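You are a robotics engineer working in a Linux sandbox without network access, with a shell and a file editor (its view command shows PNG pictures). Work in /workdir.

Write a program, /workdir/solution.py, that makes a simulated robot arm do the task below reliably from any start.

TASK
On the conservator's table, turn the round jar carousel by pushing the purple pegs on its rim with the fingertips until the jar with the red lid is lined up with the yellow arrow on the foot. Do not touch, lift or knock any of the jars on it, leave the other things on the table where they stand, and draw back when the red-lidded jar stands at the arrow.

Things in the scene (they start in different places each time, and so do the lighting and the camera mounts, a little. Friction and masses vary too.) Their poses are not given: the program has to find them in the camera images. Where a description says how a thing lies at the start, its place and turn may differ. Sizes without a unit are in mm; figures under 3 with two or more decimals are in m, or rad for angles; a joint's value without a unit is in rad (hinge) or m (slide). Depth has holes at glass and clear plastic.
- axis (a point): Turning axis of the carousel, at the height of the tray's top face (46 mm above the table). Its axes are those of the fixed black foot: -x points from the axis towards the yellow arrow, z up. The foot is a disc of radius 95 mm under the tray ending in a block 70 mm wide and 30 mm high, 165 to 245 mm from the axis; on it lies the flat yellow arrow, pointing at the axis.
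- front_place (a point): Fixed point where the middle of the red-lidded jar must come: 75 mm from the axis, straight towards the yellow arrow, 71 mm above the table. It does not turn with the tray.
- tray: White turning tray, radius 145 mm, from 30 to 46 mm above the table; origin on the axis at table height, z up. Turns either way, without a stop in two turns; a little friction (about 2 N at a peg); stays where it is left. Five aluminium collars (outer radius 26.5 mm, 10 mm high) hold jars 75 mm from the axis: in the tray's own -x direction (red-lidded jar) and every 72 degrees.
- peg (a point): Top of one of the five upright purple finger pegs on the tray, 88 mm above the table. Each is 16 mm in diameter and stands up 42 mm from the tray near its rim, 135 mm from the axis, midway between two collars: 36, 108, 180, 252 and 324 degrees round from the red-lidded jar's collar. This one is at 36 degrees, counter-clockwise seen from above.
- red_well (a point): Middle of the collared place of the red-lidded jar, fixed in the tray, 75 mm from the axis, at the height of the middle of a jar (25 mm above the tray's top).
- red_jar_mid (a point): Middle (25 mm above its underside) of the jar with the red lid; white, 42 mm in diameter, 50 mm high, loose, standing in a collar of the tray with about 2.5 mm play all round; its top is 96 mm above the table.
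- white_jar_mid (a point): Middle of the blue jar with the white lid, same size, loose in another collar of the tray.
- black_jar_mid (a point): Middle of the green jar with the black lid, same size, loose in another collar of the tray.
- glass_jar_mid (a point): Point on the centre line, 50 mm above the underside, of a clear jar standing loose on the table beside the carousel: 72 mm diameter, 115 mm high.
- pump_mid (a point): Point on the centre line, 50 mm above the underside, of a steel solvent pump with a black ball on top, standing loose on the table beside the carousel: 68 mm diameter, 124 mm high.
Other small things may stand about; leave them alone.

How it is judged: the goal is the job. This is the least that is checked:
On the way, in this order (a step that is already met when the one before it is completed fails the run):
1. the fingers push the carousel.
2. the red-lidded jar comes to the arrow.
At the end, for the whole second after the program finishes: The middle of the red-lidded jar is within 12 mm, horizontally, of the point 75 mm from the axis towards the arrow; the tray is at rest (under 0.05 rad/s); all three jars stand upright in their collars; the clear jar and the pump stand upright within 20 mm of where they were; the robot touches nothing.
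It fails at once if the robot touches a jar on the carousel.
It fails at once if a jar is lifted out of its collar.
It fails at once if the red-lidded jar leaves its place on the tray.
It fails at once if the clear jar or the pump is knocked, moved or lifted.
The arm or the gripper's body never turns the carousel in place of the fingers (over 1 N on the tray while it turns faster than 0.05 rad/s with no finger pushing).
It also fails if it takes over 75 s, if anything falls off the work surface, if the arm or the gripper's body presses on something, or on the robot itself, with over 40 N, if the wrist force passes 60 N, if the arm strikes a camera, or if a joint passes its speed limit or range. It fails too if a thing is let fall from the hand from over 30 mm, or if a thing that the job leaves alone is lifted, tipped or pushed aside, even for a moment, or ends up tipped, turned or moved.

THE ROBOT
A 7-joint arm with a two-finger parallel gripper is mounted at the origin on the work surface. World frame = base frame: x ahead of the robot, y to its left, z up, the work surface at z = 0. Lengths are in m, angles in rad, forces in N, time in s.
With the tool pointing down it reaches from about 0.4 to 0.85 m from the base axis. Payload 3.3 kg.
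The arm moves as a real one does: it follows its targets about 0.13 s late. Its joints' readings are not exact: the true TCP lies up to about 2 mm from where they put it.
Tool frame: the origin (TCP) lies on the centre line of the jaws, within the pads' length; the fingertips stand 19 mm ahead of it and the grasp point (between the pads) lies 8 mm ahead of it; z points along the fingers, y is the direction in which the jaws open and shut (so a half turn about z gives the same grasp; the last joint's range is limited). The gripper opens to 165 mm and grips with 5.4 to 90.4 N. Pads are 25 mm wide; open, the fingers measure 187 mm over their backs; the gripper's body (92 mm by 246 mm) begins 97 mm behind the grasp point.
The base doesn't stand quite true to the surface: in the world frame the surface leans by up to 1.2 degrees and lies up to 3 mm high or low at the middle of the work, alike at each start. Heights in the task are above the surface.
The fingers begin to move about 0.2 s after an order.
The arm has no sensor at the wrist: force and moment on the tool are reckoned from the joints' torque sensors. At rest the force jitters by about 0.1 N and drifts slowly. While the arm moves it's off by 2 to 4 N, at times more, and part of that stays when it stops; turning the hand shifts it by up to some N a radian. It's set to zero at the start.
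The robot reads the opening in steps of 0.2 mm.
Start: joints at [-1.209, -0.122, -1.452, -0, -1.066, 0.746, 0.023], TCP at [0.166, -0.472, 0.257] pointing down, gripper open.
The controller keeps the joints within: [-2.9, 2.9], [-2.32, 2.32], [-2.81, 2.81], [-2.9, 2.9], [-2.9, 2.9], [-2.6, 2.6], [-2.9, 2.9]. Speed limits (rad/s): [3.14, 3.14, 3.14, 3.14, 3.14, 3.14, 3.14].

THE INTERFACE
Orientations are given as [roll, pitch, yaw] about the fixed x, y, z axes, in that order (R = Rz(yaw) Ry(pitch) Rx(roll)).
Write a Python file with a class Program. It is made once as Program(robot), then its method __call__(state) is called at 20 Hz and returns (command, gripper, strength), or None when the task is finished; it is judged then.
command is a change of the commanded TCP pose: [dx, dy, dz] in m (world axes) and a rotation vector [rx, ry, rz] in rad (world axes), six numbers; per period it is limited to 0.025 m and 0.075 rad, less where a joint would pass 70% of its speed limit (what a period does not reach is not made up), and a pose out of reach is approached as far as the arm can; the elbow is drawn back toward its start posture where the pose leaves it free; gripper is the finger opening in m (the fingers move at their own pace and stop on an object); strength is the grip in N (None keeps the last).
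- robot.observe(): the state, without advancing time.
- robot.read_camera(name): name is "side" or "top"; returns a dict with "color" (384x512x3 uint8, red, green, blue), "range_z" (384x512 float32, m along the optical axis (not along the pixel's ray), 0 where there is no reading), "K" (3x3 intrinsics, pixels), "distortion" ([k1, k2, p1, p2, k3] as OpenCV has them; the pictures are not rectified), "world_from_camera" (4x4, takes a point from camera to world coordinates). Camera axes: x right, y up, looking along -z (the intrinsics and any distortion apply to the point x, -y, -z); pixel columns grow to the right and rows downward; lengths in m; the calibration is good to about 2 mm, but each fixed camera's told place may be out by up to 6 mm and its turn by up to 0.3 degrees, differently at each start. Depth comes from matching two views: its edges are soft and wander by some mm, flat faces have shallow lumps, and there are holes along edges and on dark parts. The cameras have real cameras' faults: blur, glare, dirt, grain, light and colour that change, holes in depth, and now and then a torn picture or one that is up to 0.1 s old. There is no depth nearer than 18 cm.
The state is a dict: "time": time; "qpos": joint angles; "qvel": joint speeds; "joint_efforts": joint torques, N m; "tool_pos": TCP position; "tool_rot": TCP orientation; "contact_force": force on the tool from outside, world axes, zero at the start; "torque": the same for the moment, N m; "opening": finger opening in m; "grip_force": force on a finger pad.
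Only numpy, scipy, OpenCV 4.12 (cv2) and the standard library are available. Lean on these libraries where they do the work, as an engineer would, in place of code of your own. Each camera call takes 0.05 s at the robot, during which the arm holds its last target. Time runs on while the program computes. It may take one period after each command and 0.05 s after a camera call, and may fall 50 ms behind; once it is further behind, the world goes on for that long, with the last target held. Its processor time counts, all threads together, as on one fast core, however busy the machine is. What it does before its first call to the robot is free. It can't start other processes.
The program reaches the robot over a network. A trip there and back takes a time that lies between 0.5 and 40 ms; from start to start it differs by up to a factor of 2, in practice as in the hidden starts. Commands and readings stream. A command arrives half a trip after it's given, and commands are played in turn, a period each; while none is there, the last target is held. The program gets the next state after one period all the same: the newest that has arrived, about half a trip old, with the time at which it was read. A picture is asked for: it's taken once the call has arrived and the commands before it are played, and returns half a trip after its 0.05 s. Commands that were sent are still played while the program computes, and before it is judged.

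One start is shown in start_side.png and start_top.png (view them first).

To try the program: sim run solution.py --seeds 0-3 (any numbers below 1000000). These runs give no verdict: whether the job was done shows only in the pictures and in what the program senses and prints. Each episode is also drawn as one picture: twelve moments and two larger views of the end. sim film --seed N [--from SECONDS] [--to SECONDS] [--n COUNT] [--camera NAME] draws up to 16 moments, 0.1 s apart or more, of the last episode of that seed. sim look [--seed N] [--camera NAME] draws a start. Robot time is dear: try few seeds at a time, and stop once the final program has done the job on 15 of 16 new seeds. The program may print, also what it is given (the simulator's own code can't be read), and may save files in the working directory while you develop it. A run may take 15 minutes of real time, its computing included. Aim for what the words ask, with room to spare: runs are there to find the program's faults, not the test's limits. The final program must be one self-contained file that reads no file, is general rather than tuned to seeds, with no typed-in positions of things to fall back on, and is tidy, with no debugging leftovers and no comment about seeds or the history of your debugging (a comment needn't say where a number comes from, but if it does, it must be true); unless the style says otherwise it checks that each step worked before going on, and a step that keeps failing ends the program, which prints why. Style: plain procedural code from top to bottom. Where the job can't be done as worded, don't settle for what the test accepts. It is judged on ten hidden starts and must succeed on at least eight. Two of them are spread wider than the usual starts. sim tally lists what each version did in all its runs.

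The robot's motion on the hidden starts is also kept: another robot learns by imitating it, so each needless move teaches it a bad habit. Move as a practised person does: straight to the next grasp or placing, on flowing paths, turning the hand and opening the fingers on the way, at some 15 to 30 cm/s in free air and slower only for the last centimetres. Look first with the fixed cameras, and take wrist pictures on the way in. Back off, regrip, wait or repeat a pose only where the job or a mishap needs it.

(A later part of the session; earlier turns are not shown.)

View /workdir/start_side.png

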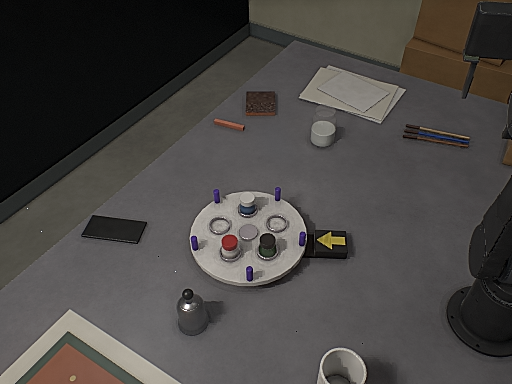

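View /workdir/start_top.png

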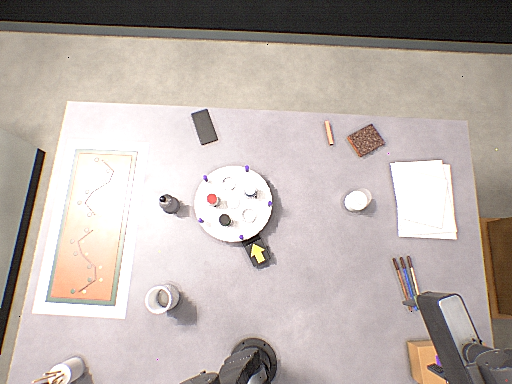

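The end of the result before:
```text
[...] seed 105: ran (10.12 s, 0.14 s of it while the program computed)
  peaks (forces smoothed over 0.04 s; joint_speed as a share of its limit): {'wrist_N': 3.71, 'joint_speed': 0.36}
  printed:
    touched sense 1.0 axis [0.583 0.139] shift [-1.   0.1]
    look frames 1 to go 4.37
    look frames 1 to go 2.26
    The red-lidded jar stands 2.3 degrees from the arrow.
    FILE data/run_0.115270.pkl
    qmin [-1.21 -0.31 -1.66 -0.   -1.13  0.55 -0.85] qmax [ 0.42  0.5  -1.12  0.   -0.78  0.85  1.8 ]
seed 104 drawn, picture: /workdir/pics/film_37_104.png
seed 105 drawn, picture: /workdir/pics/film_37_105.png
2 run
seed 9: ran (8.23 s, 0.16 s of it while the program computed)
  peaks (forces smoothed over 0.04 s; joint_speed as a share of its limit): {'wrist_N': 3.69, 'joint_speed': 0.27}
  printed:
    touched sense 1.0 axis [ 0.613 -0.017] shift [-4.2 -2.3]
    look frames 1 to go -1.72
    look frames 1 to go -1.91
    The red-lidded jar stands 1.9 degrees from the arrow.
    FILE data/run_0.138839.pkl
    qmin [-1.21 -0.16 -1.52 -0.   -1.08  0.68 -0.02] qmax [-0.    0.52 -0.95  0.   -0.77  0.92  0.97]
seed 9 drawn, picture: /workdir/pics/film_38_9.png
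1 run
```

```bash
cd /workdir; sed -n '1,16p;/- moving/,$p' solution.py; md5sum solution.py; sim run solution.py --seeds 200-207
```

```text
"""Turn the jar carousel by a peg until the red-lidded jar stands at the arrow.

Look with both cameras, set the closed fingers down behind one peg, sweep it
round in one stroke, draw back, and check the result.

A hand pose is [x, y, z, yaw] of the TCP, the fingers pointing down. Angles on
the carousel are bearings about its axis; the tray's angle is that of the
red-lidded jar's collar. Heights are measured from the table.
"""
from collections import deque

import cv2
import numpy as np
from scipy import ndimage, optimize, signal

# Carousel
# ------------------------------------------------------------------ moving

def hand_pose(robot):
    state = robot.observe()
    neutral_yaw = bearing(state["tool_pos"]) + np.pi
    return np.r_[state["tool_pos"], neutral_yaw + wrap(state["tool_rot"][2] - neutral_yaw)]


def off_path(path, position):
    """How far a position lies to the side of a path; lag along the path doesn't count."""
    nearest = length(path[:-1, :3] - position).argmin()
    ahead, offset = path[nearest + 1, :3] - path[nearest, :3], position - path[nearest, :3]
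    return offset - ahead * (offset @ ahead) / (ahead @ ahead)


def follow(robot, path, speed, guarded=True, until_touch=False):
    """Move along a path. Returns the last pose ordered, and "arrived", "touched" or "blocked".

    The force reading drifts as the arm moves, so only a quick change counts as an obstacle.
    """
    pose, forces = path[0], deque(maxlen=12)
    for target in timed_poses(path, speed):
        state = robot.observe()
        forces.append(state["contact_force"])
        stray = off_path(path, state["tool_pos"])
        if guarded and (length(forces[-1] - forces[0]) > FORCE_LIMIT or length(stray) > STRAY_LIMIT):
            return pose, "blocked"
        if until_touch and state["grip_force"] > TOUCH_FORCE:
            return pose, "touched"
        step, pose = target - pose, target
        yield np.r_[step[:3] - STRAY_GAIN * stray, 0, 0, step[3]]
    return pose, "arrived"


def meet_peg(robot, scene, pose, entry, sense):
    """Come down behind the peg and on to it. Where it is felt corrects the place of the scene's axis."""
    path = approach_path(pose, entry)
    low = path[:, 2] - entry[2] < 0.04
    pose, outcome = yield from follow(robot, path, np.where(low, NEAR_SPEED, FREE_SPEED))
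    if outcome == "blocked":
        return pose, outcome
    start = angle_about_axis(scene, entry)
    path = arc_path(scene, start, 2 * sense * ENTRY_GAP, entry[3])
    pose, outcome = yield from follow(robot, path, TOUCH_SPEED, until_touch=True)
    if outcome == "touched":
        expected, felt = start + sense * ENTRY_GAP, angle_about_axis(scene, hand_pose(robot))
        scene["axis"] = scene["axis"] + PEG_CIRCLE * (direction(felt) - direction(expected))
    return pose, outcome


def push_peg(robot, scene, pose, sweep, sense):
    """Sweep the peg round, look, and push on if the jar is a little short.

    Returns the pose and the tray's angle, which is None if the way was blocked or the tray is hidden.
    """
    for speed in (PUSH_SPEED, TOUCH_SPEED):
        path = arc_path(scene, angle_about_axis(scene, pose), sweep - sense * STOP_SHORT, pose[3])
        pose, outcome = yield from follow(robot, path, speed)
        if outcome == "blocked":
            print("The push was blocked.")
            return pose, None
        yield from np.zeros((SETTLE_PERIODS, 6))
        arm_lag = angle_about_axis(scene, pose) - angle_about_axis(scene, hand_pose(robot))
        tray = look_at_tray(robot, scene, scene["arrow"])
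        if tray is None:
            break
        sweep = turn_to_go(scene, tray + arm_lag)
        if not NUDGE_FROM < sense * sweep < NUDGE_UP_TO:
            break
    return pose, tray


def turn_carousel(robot):
    """The whole job; yields one arm command per period."""
    scene = survey(robot)
    tray, pose = scene["tray"], hand_pose(robot)
    for _ in range(ATTEMPTS):
        entry, sweep = plan_stroke(scene, tray, pose)
        start, sense = angle_about_axis(scene, entry), np.sign(sweep)

        pose, outcome = yield from meet_peg(robot, scene, pose, entry, sense)
        if outcome == "blocked":
            print("The way to the peg was blocked.")
        else:
            sweep -= wrap(angle_about_axis(scene, pose) - start)
            pose, tray = yield from push_peg(robot, scene, pose, sweep, sense)

        pose, _ = yield from follow(robot, retreat_path(scene, pose, sense), FREE_SPEED, guarded=False)
        tray = look_at_tray(robot, scene, tray)
        if length(robot.observe()["tool_pos"] - pose[:3]) > 0.03:
            raise Failure("the arm did not draw back as ordered")
        if tray is None:
            raise Failure("the tray cannot be seen to check where the jar stands")
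        error = abs(turn_to_go(scene, tray))
        print(f"The red-lidded jar stands {np.degrees(error):.1f} degrees from the arrow.")
        if error < DONE_WITHIN:
            return
    raise Failure(f"the red-lidded jar is not at the arrow after {ATTEMPTS} attempts")


class Program:
    def __init__(self, robot):
        self.steps = turn_carousel(robot)

    def __call__(self, state):
        try:
            return next(self.steps), 0.0, GRIP
        except StopIteration:
            return None
        except Failure as failure:
            print(f"Stopped: {failure}")
            return None
3820b1afa52bc838cdf39283d2cf1e0a  solution.py
seed 200: ran (9.03 s)
  peaks (forces smoothed over 0.04 s; joint_speed as a share of its limit): {'wrist_N': 4.16, 'joint_speed': 0.45}
  printed:
    The red-lidded jar stands 1.7 degrees from the arrow.
seed 201: ran (9.77 s, 0.05 s of it while the program computed)
  peaks (forces smoothed over 0.04 s; joint_speed as a share of its limit): {'wrist_N': 3.58, 'joint_speed': 0.33}
  printed:
    The red-lidded jar stands 2.0 degrees from the arrow.
seed 202: ran (8.12 s)
  peaks (forces smoothed over 0.04 s; joint_speed as a share of its limit): {'wrist_N': 3.6, 'joint_speed': 0.28}
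  printed:
    The red-lidded jar stands 0.8 degrees from the arrow.
seed 203: ran (10.22 s)
  peaks (forces smoothed over 0.04 s; joint_speed as a share of its limit): {'wrist_N': 4.0, 'joint_speed': 0.31}
  printed:
    The red-lidded jar stands 3.2 degrees from the arrow.
seed 204: ran (9.37 s)
  peaks (forces smoothed over 0.04 s; joint_speed as a share of its limit): {'wrist_N': 4.73, 'joint_speed': 0.4}
  printed:
    The red-lidded jar stands 0.0 degrees from the arrow.
seed 205: ran (7.88 s)
  peaks (forces smoothed over 0.04 s; joint_speed as a share of its limit): {'wrist_N': 3.53, 'joint_speed': 0.42}
  printed:
    The red-lidded jar stands 1.1 degrees from the arrow.
seed 206: ran (7.77 s)
  peaks (forces smoothed over 0.04 s; joint_speed as a share of its limit): {'wrist_N': 3.61, 'joint_speed': 0.39}
  printed:
    The red-lidded jar stands 2.2 degrees from the arrow.
seed 207: ran (8.88 s)
  peaks (forces smoothed over 0.04 s; joint_speed as a share of its limit): {'wrist_N': 3.79, 'joint_speed': 0.46}
  printed:
    The red-lidded jar stands 2.2 degrees from the arrow.
seed 200 drawn, picture: /workdir/pics/film_46_200.png
seed 201 drawn, picture: /workdir/pics/film_46_201.png
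seed 202 drawn, picture: /workdir/pics/film_46_202.png
seed 203 drawn, picture: /workdir/pics/film_46_203.png
seed 204 drawn, picture: /workdir/pics/film_46_204.png
seed 205 drawn, picture: /workdir/pics/film_46_205.png
seed 206 drawn, picture: /workdir/pics/film_46_206.png
seed 207 drawn, picture: /workdir/pics/film_46_207.png
8 run
```

```bash
cd /workdir; md5sum solution.py; sim run solution.py --seeds 208-215 | grep -v drawn
python3 - <<'E'
import cv2,glob,numpy as np
for k in (0,1):
    cells=[]
    for s in range(200+8*k,208+8*k):
        im=cv2.imread(sorted(glob.glob(f'pics/film_*_{s}.png'))[-1])
        a=cv2.resize(im[:225,:300],(600,450),interpolation=cv2.INTER_CUBIC)[50:,70:550];b=im[675:1125,600:][50:,70:550]
        c=np.hstack([a,b]).copy();cv2.putText(c,f'{s} start | end',(5,22),0,.7,(0,255,255),2);cells.append(c)
    cv2.imwrite(f'pics/final{k}.png',np.vstack([np.hstack(cells[i:i+2]) for i in range(0,8,2)]))
E
sim tally | tail -25
```

View /workdir/pics/final0.png

View /workdir/pics/final1.png

```text
3820b1afa52bc838cdf39283d2cf1e0a  solution.py
seed 208: ran (8.18 s)
  peaks (forces smoothed over 0.04 s; joint_speed as a share of its limit): {'wrist_N': 4.09, 'joint_speed': 0.29}
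  printed:
    The red-lidded jar stands 0.9 degrees from the arrow.
seed 209: ran (8.95 s)
  peaks (forces smoothed over 0.04 s; joint_speed as a share of its limit): {'wrist_N': 3.91, 'joint_speed': 0.31}
  printed:
    The red-lidded jar stands 0.9 degrees from the arrow.
seed 210: ran (10.02 s, 0.05 s of it while the program computed)
  peaks (forces smoothed over 0.04 s; joint_speed as a share of its limit): {'wrist_N': 3.75, 'joint_speed': 0.46}
  printed:
    The red-lidded jar stands 1.9 degrees from the arrow.
seed 211: ran (10.13 s, 0.05 s of it while the program computed)
  peaks (forces smoothed over 0.04 s; joint_speed as a share of its limit): {'wrist_N': 3.88, 'joint_speed': 0.32}
  printed:
    The red-lidded jar stands 1.2 degrees from the arrow.
seed 212: ran (9.22 s)
  peaks (forces smoothed over 0.04 s; joint_speed as a share of its limit): {'wrist_N': 3.6, 'joint_speed': 0.32}
  printed:
    The red-lidded jar stands 1.3 degrees from the arrow.
seed 213: ran (11.77 s)
  peaks (forces smoothed over 0.04 s; joint_speed as a share of its limit): {'wrist_N': 3.97, 'joint_speed': 0.49}
  printed:
    The red-lidded jar stands 4.9 degrees from the arrow.
    The red-lidded jar stands 0.6 degrees from the arrow.
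seed 214: ran (7.57 s)
  peaks (forces smoothed over 0.04 s; joint_speed as a share of its limit): {'wrist_N': 4.06, 'joint_speed': 0.34}
  printed:
    The red-lidded jar stands 1.8 degrees from the arrow.
seed 215: ran (9.22 s)
  peaks (forces smoothed over 0.04 s; joint_speed as a share of its limit): {'wrist_N': 3.98, 'joint_speed': 0.31}
  printed:
    The red-lidded jar stands 1.2 degrees from the arrow.
8 run
versions 1-1: 12 runs
version 2, dev.py: 2 runs, on seeds 0-1; peak wrist force 4 N, highest fall 0 mm, largest shift of a thing to be left alone 0 mm
version 3, dev.py: 4 runs, on seeds 8-11; peak wrist force 4 N, highest fall 0 mm, largest shift of a thing to be left alone 0 mm
version 4, devA.py: 1 runs, on seeds 7; peak wrist force 4 N, highest fall 0 mm, largest shift of a thing to be left alone 0 mm
version 5, devB.py: 1 runs, on seeds 7; peak wrist force 4 N, highest fall 0 mm, largest shift of a thing to be left alone 0 mm
version 6, devA.py: 2 runs, on seeds 7; peak wrist force 4 N, highest fall 0 mm, largest shift of a thing to be left alone 0 mm
version 7, devB.py: 1 runs, on seeds 7; peak wrist force 4 N, highest fall 0 mm, largest shift of a thing to be left alone 0 mm
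version 8, devC.py: 1 runs, on seeds 7; peak wrist force 42 N, highest fall 0 mm, largest shift of a thing to be left alone 0 mm
version 9, devD.py: 1 runs, on seeds 7; peak wrist force 3 N, highest fall 0 mm, largest shift of a thing to be left alone 0 mm
version 10, solution.py: 8 runs, on seeds 100-107; peak wrist force 4 N, highest fall 0 mm, largest shift of a thing to be left alone 0 mm
version 11, dev.py: 2 runs, on seeds 104-105; peak wrist force 4 N, highest fall 0 mm, largest shift of a thing to be left alone 0 mm
version 12, dev.py: 3 runs, on seeds 9,104-105; peak wrist force 4 N, highest fall 0 mm, largest shift of a thing to be left alone 0 mm
version 13, solution.py as it stands: 16 runs, on seeds 200-215; peak wrist force 5 N, highest fall 0 mm, largest shift of a thing to be left alone 0 mm
```

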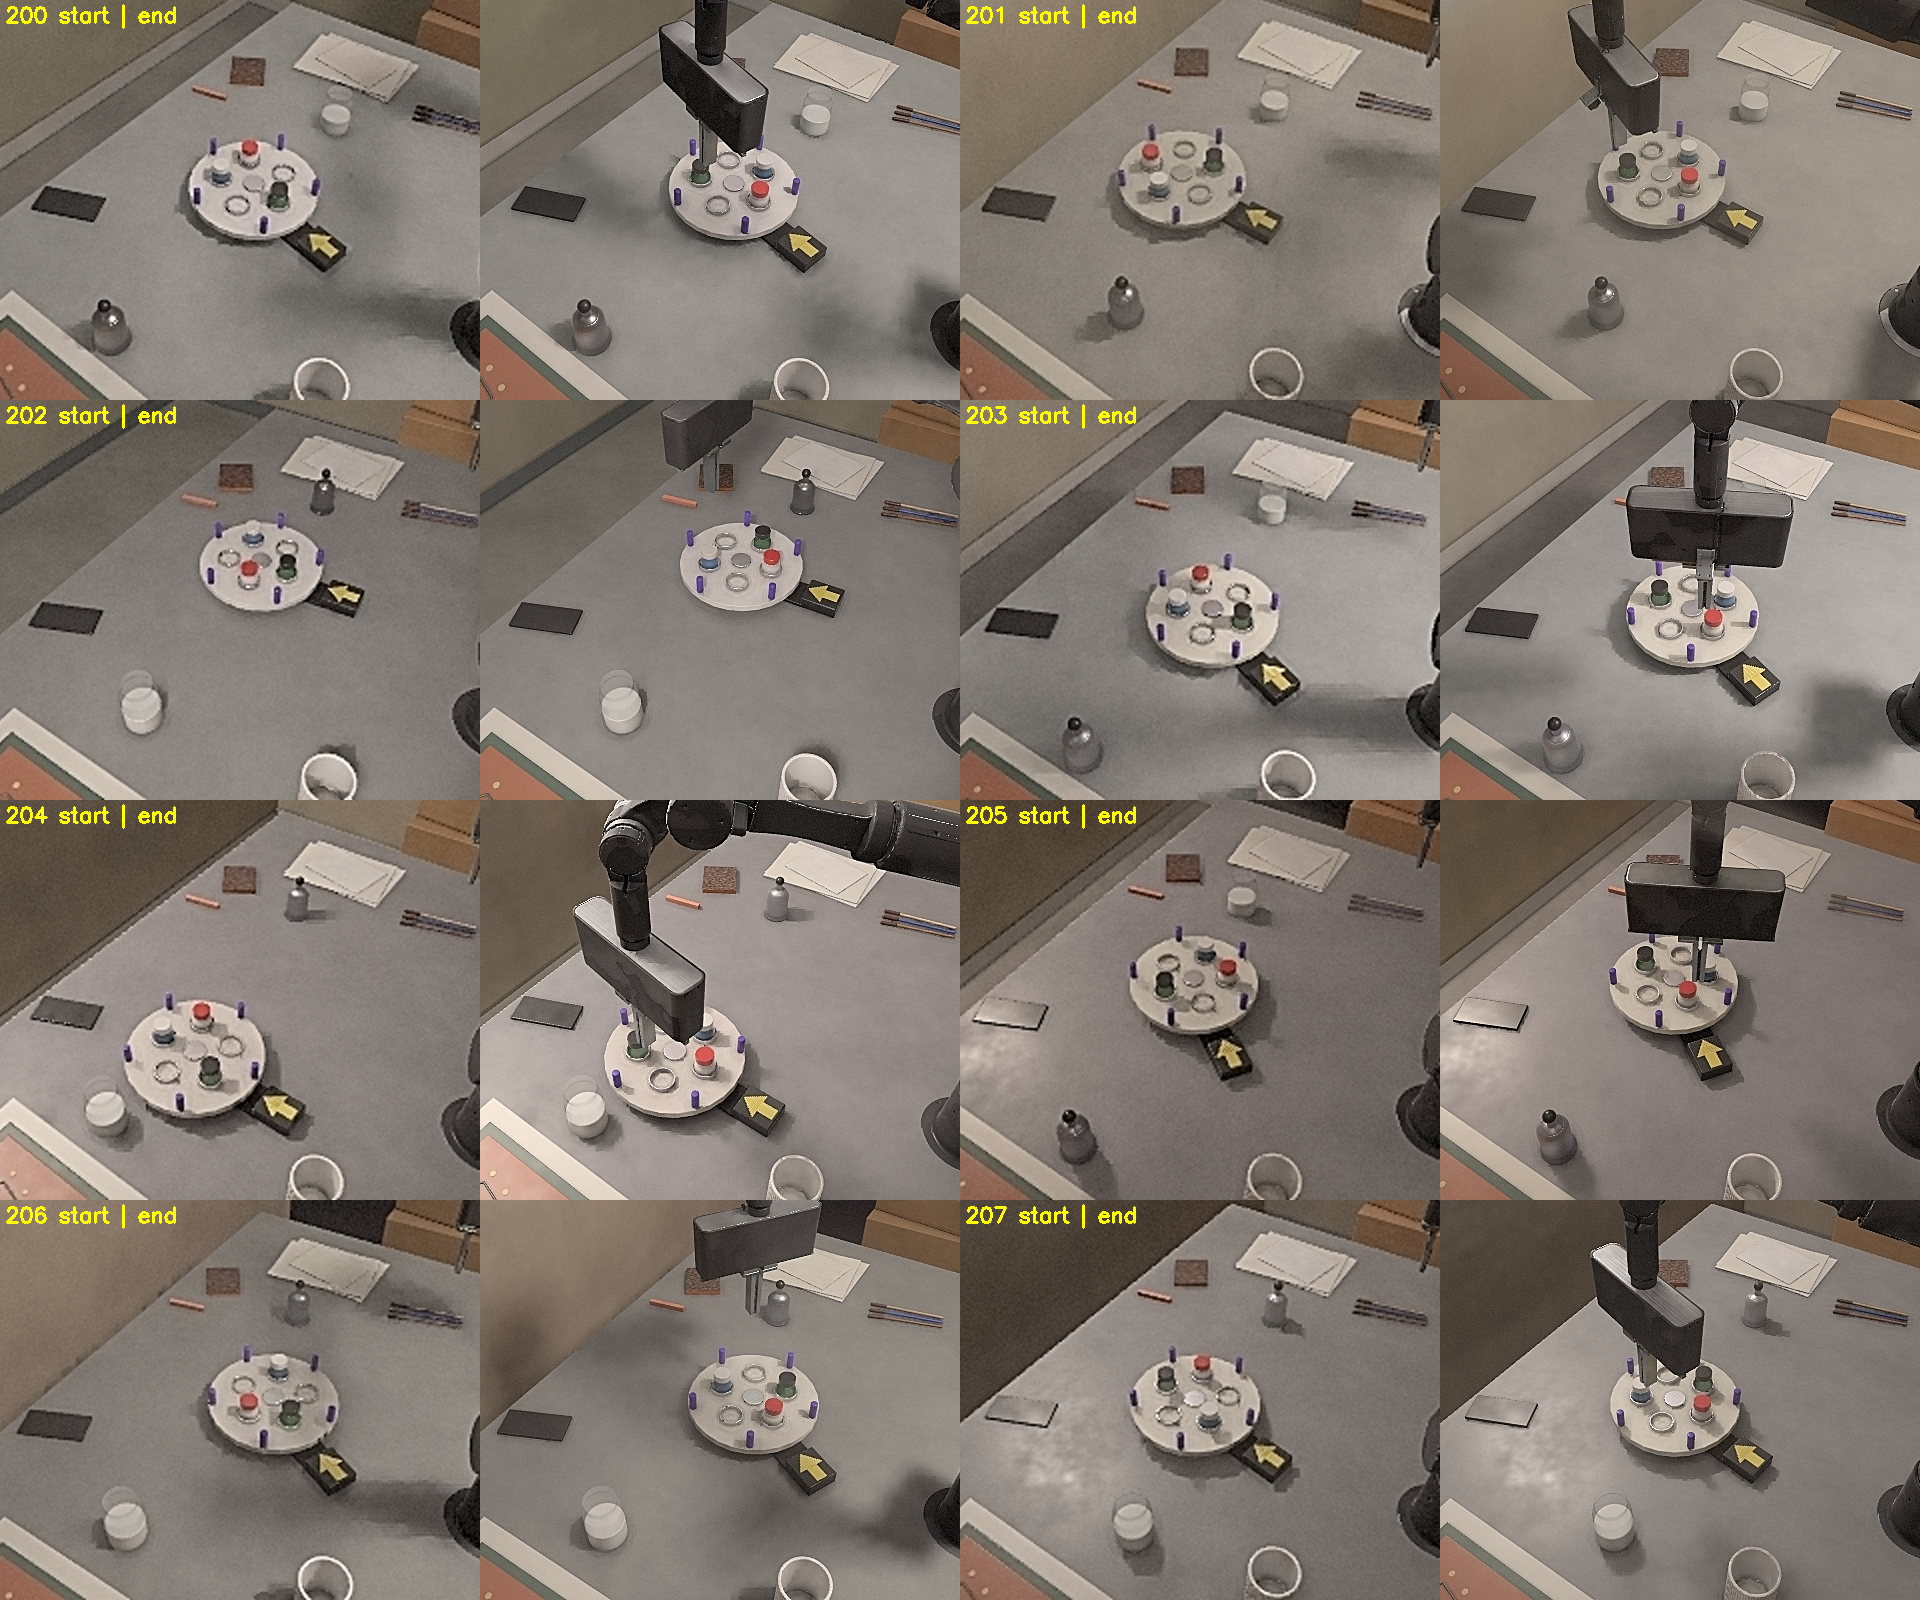

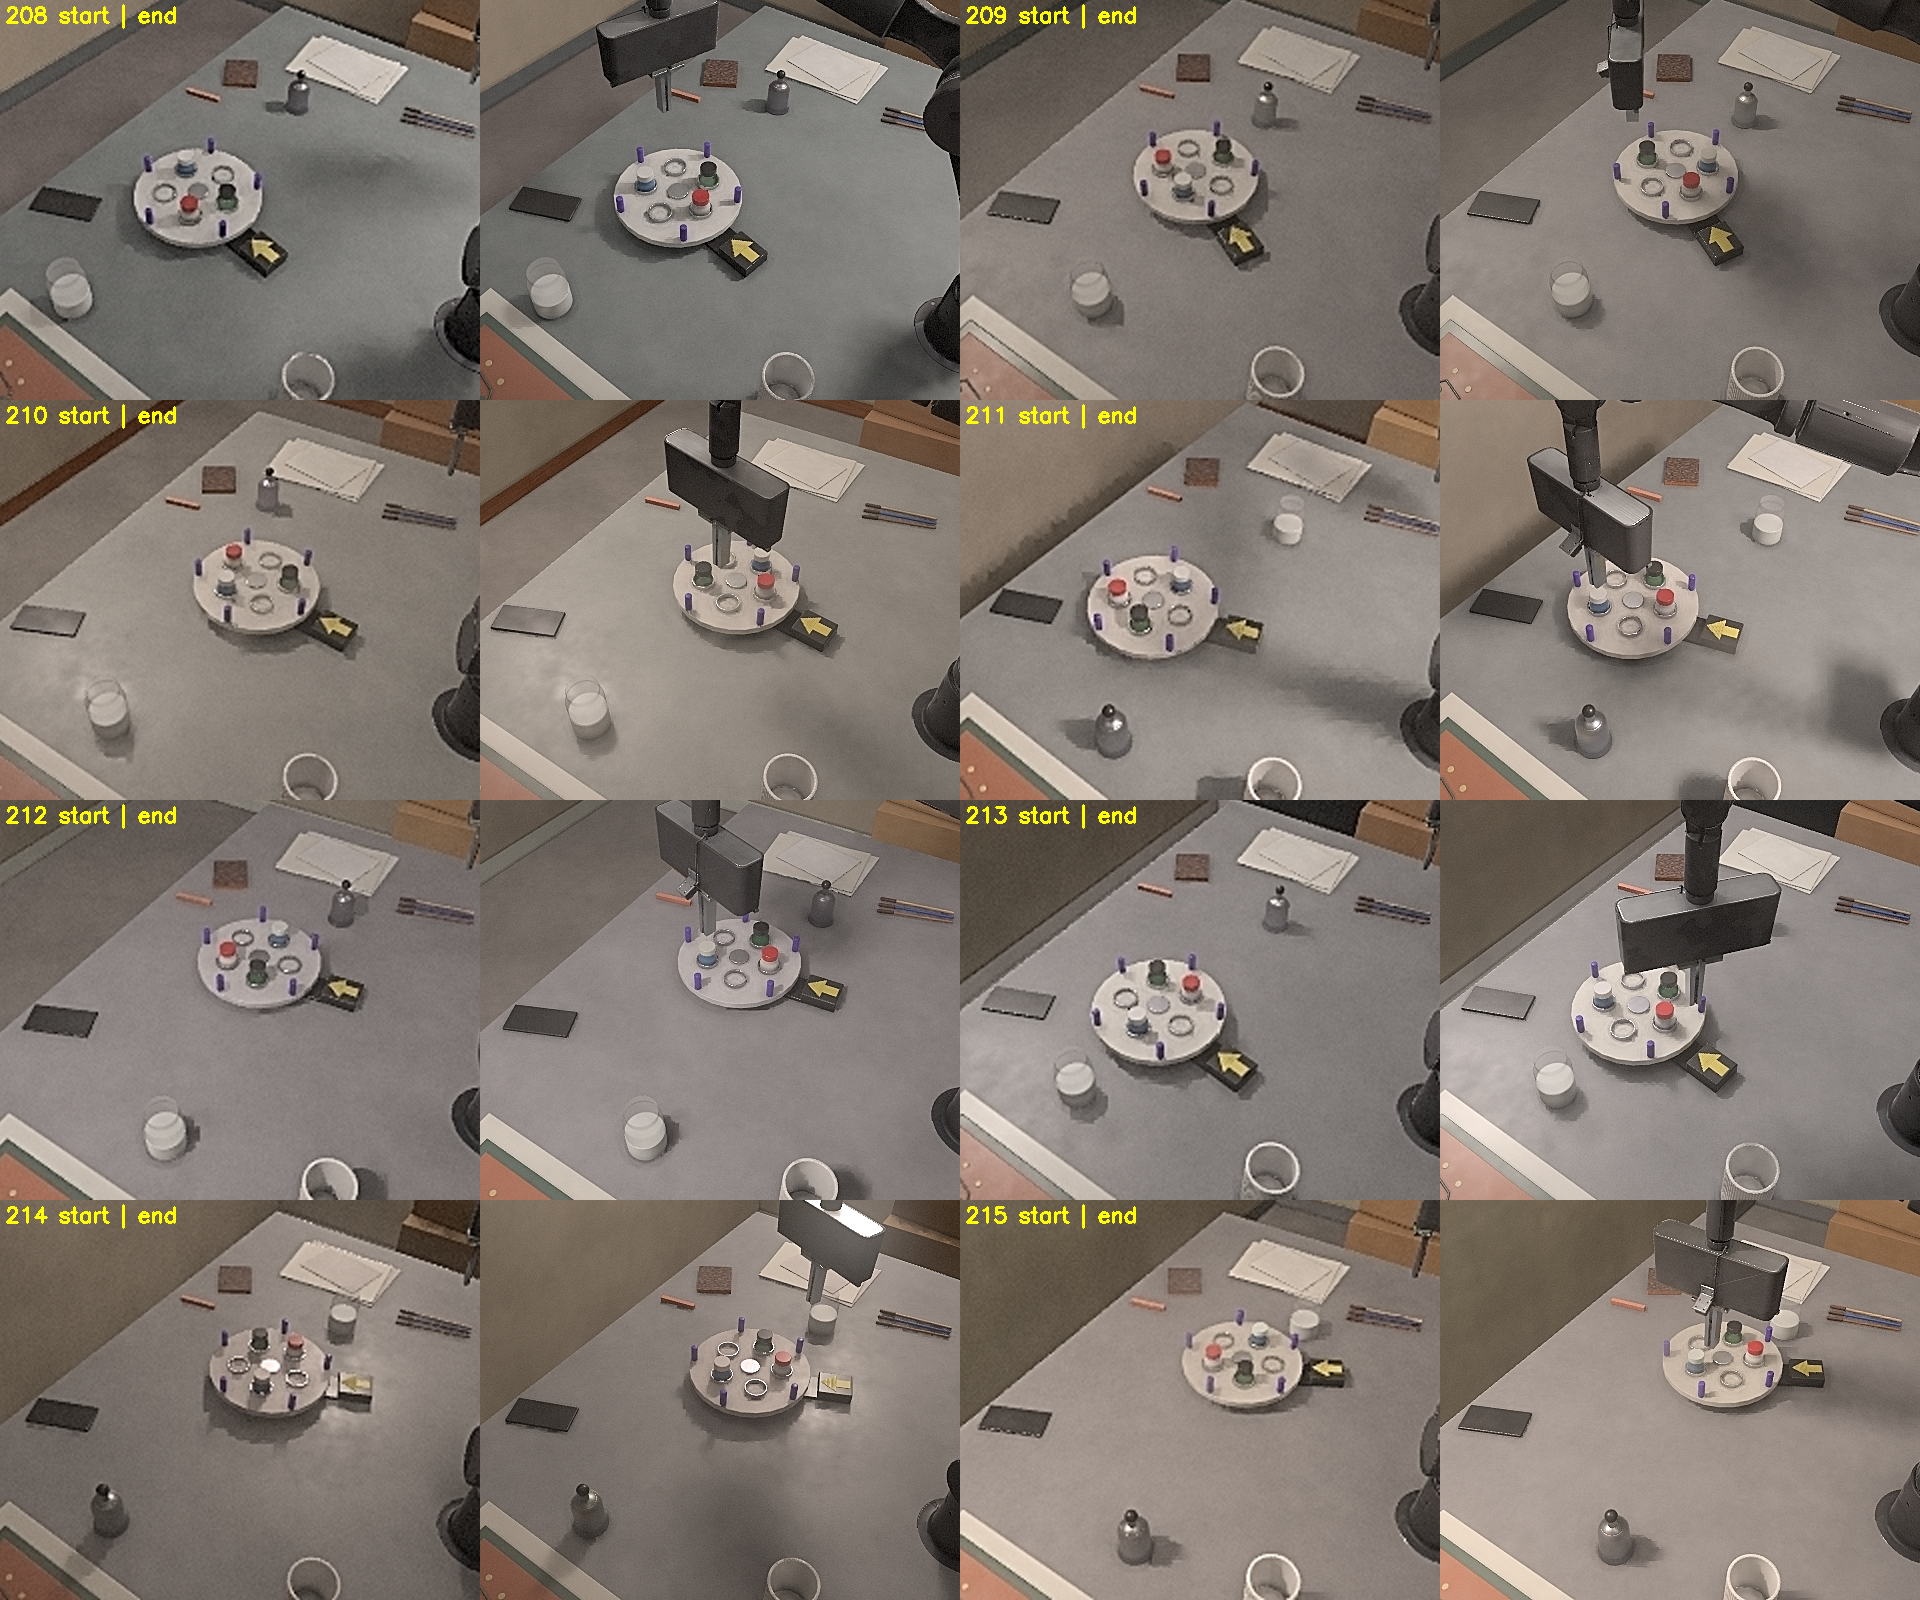

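```bash
cd /workdir; rm -rf data __pycache__ dev.py dev[A-D].py grab.py grab.log m.py m2.py per.py t[1-4].py lg.py lg2.py tail.txt o.txt; ls; md5sum solution.py
```

```text
pics
solution.py
start_side.png
start_top.png
3820b1afa52bc838cdf39283d2cf1e0a  solution.py
```

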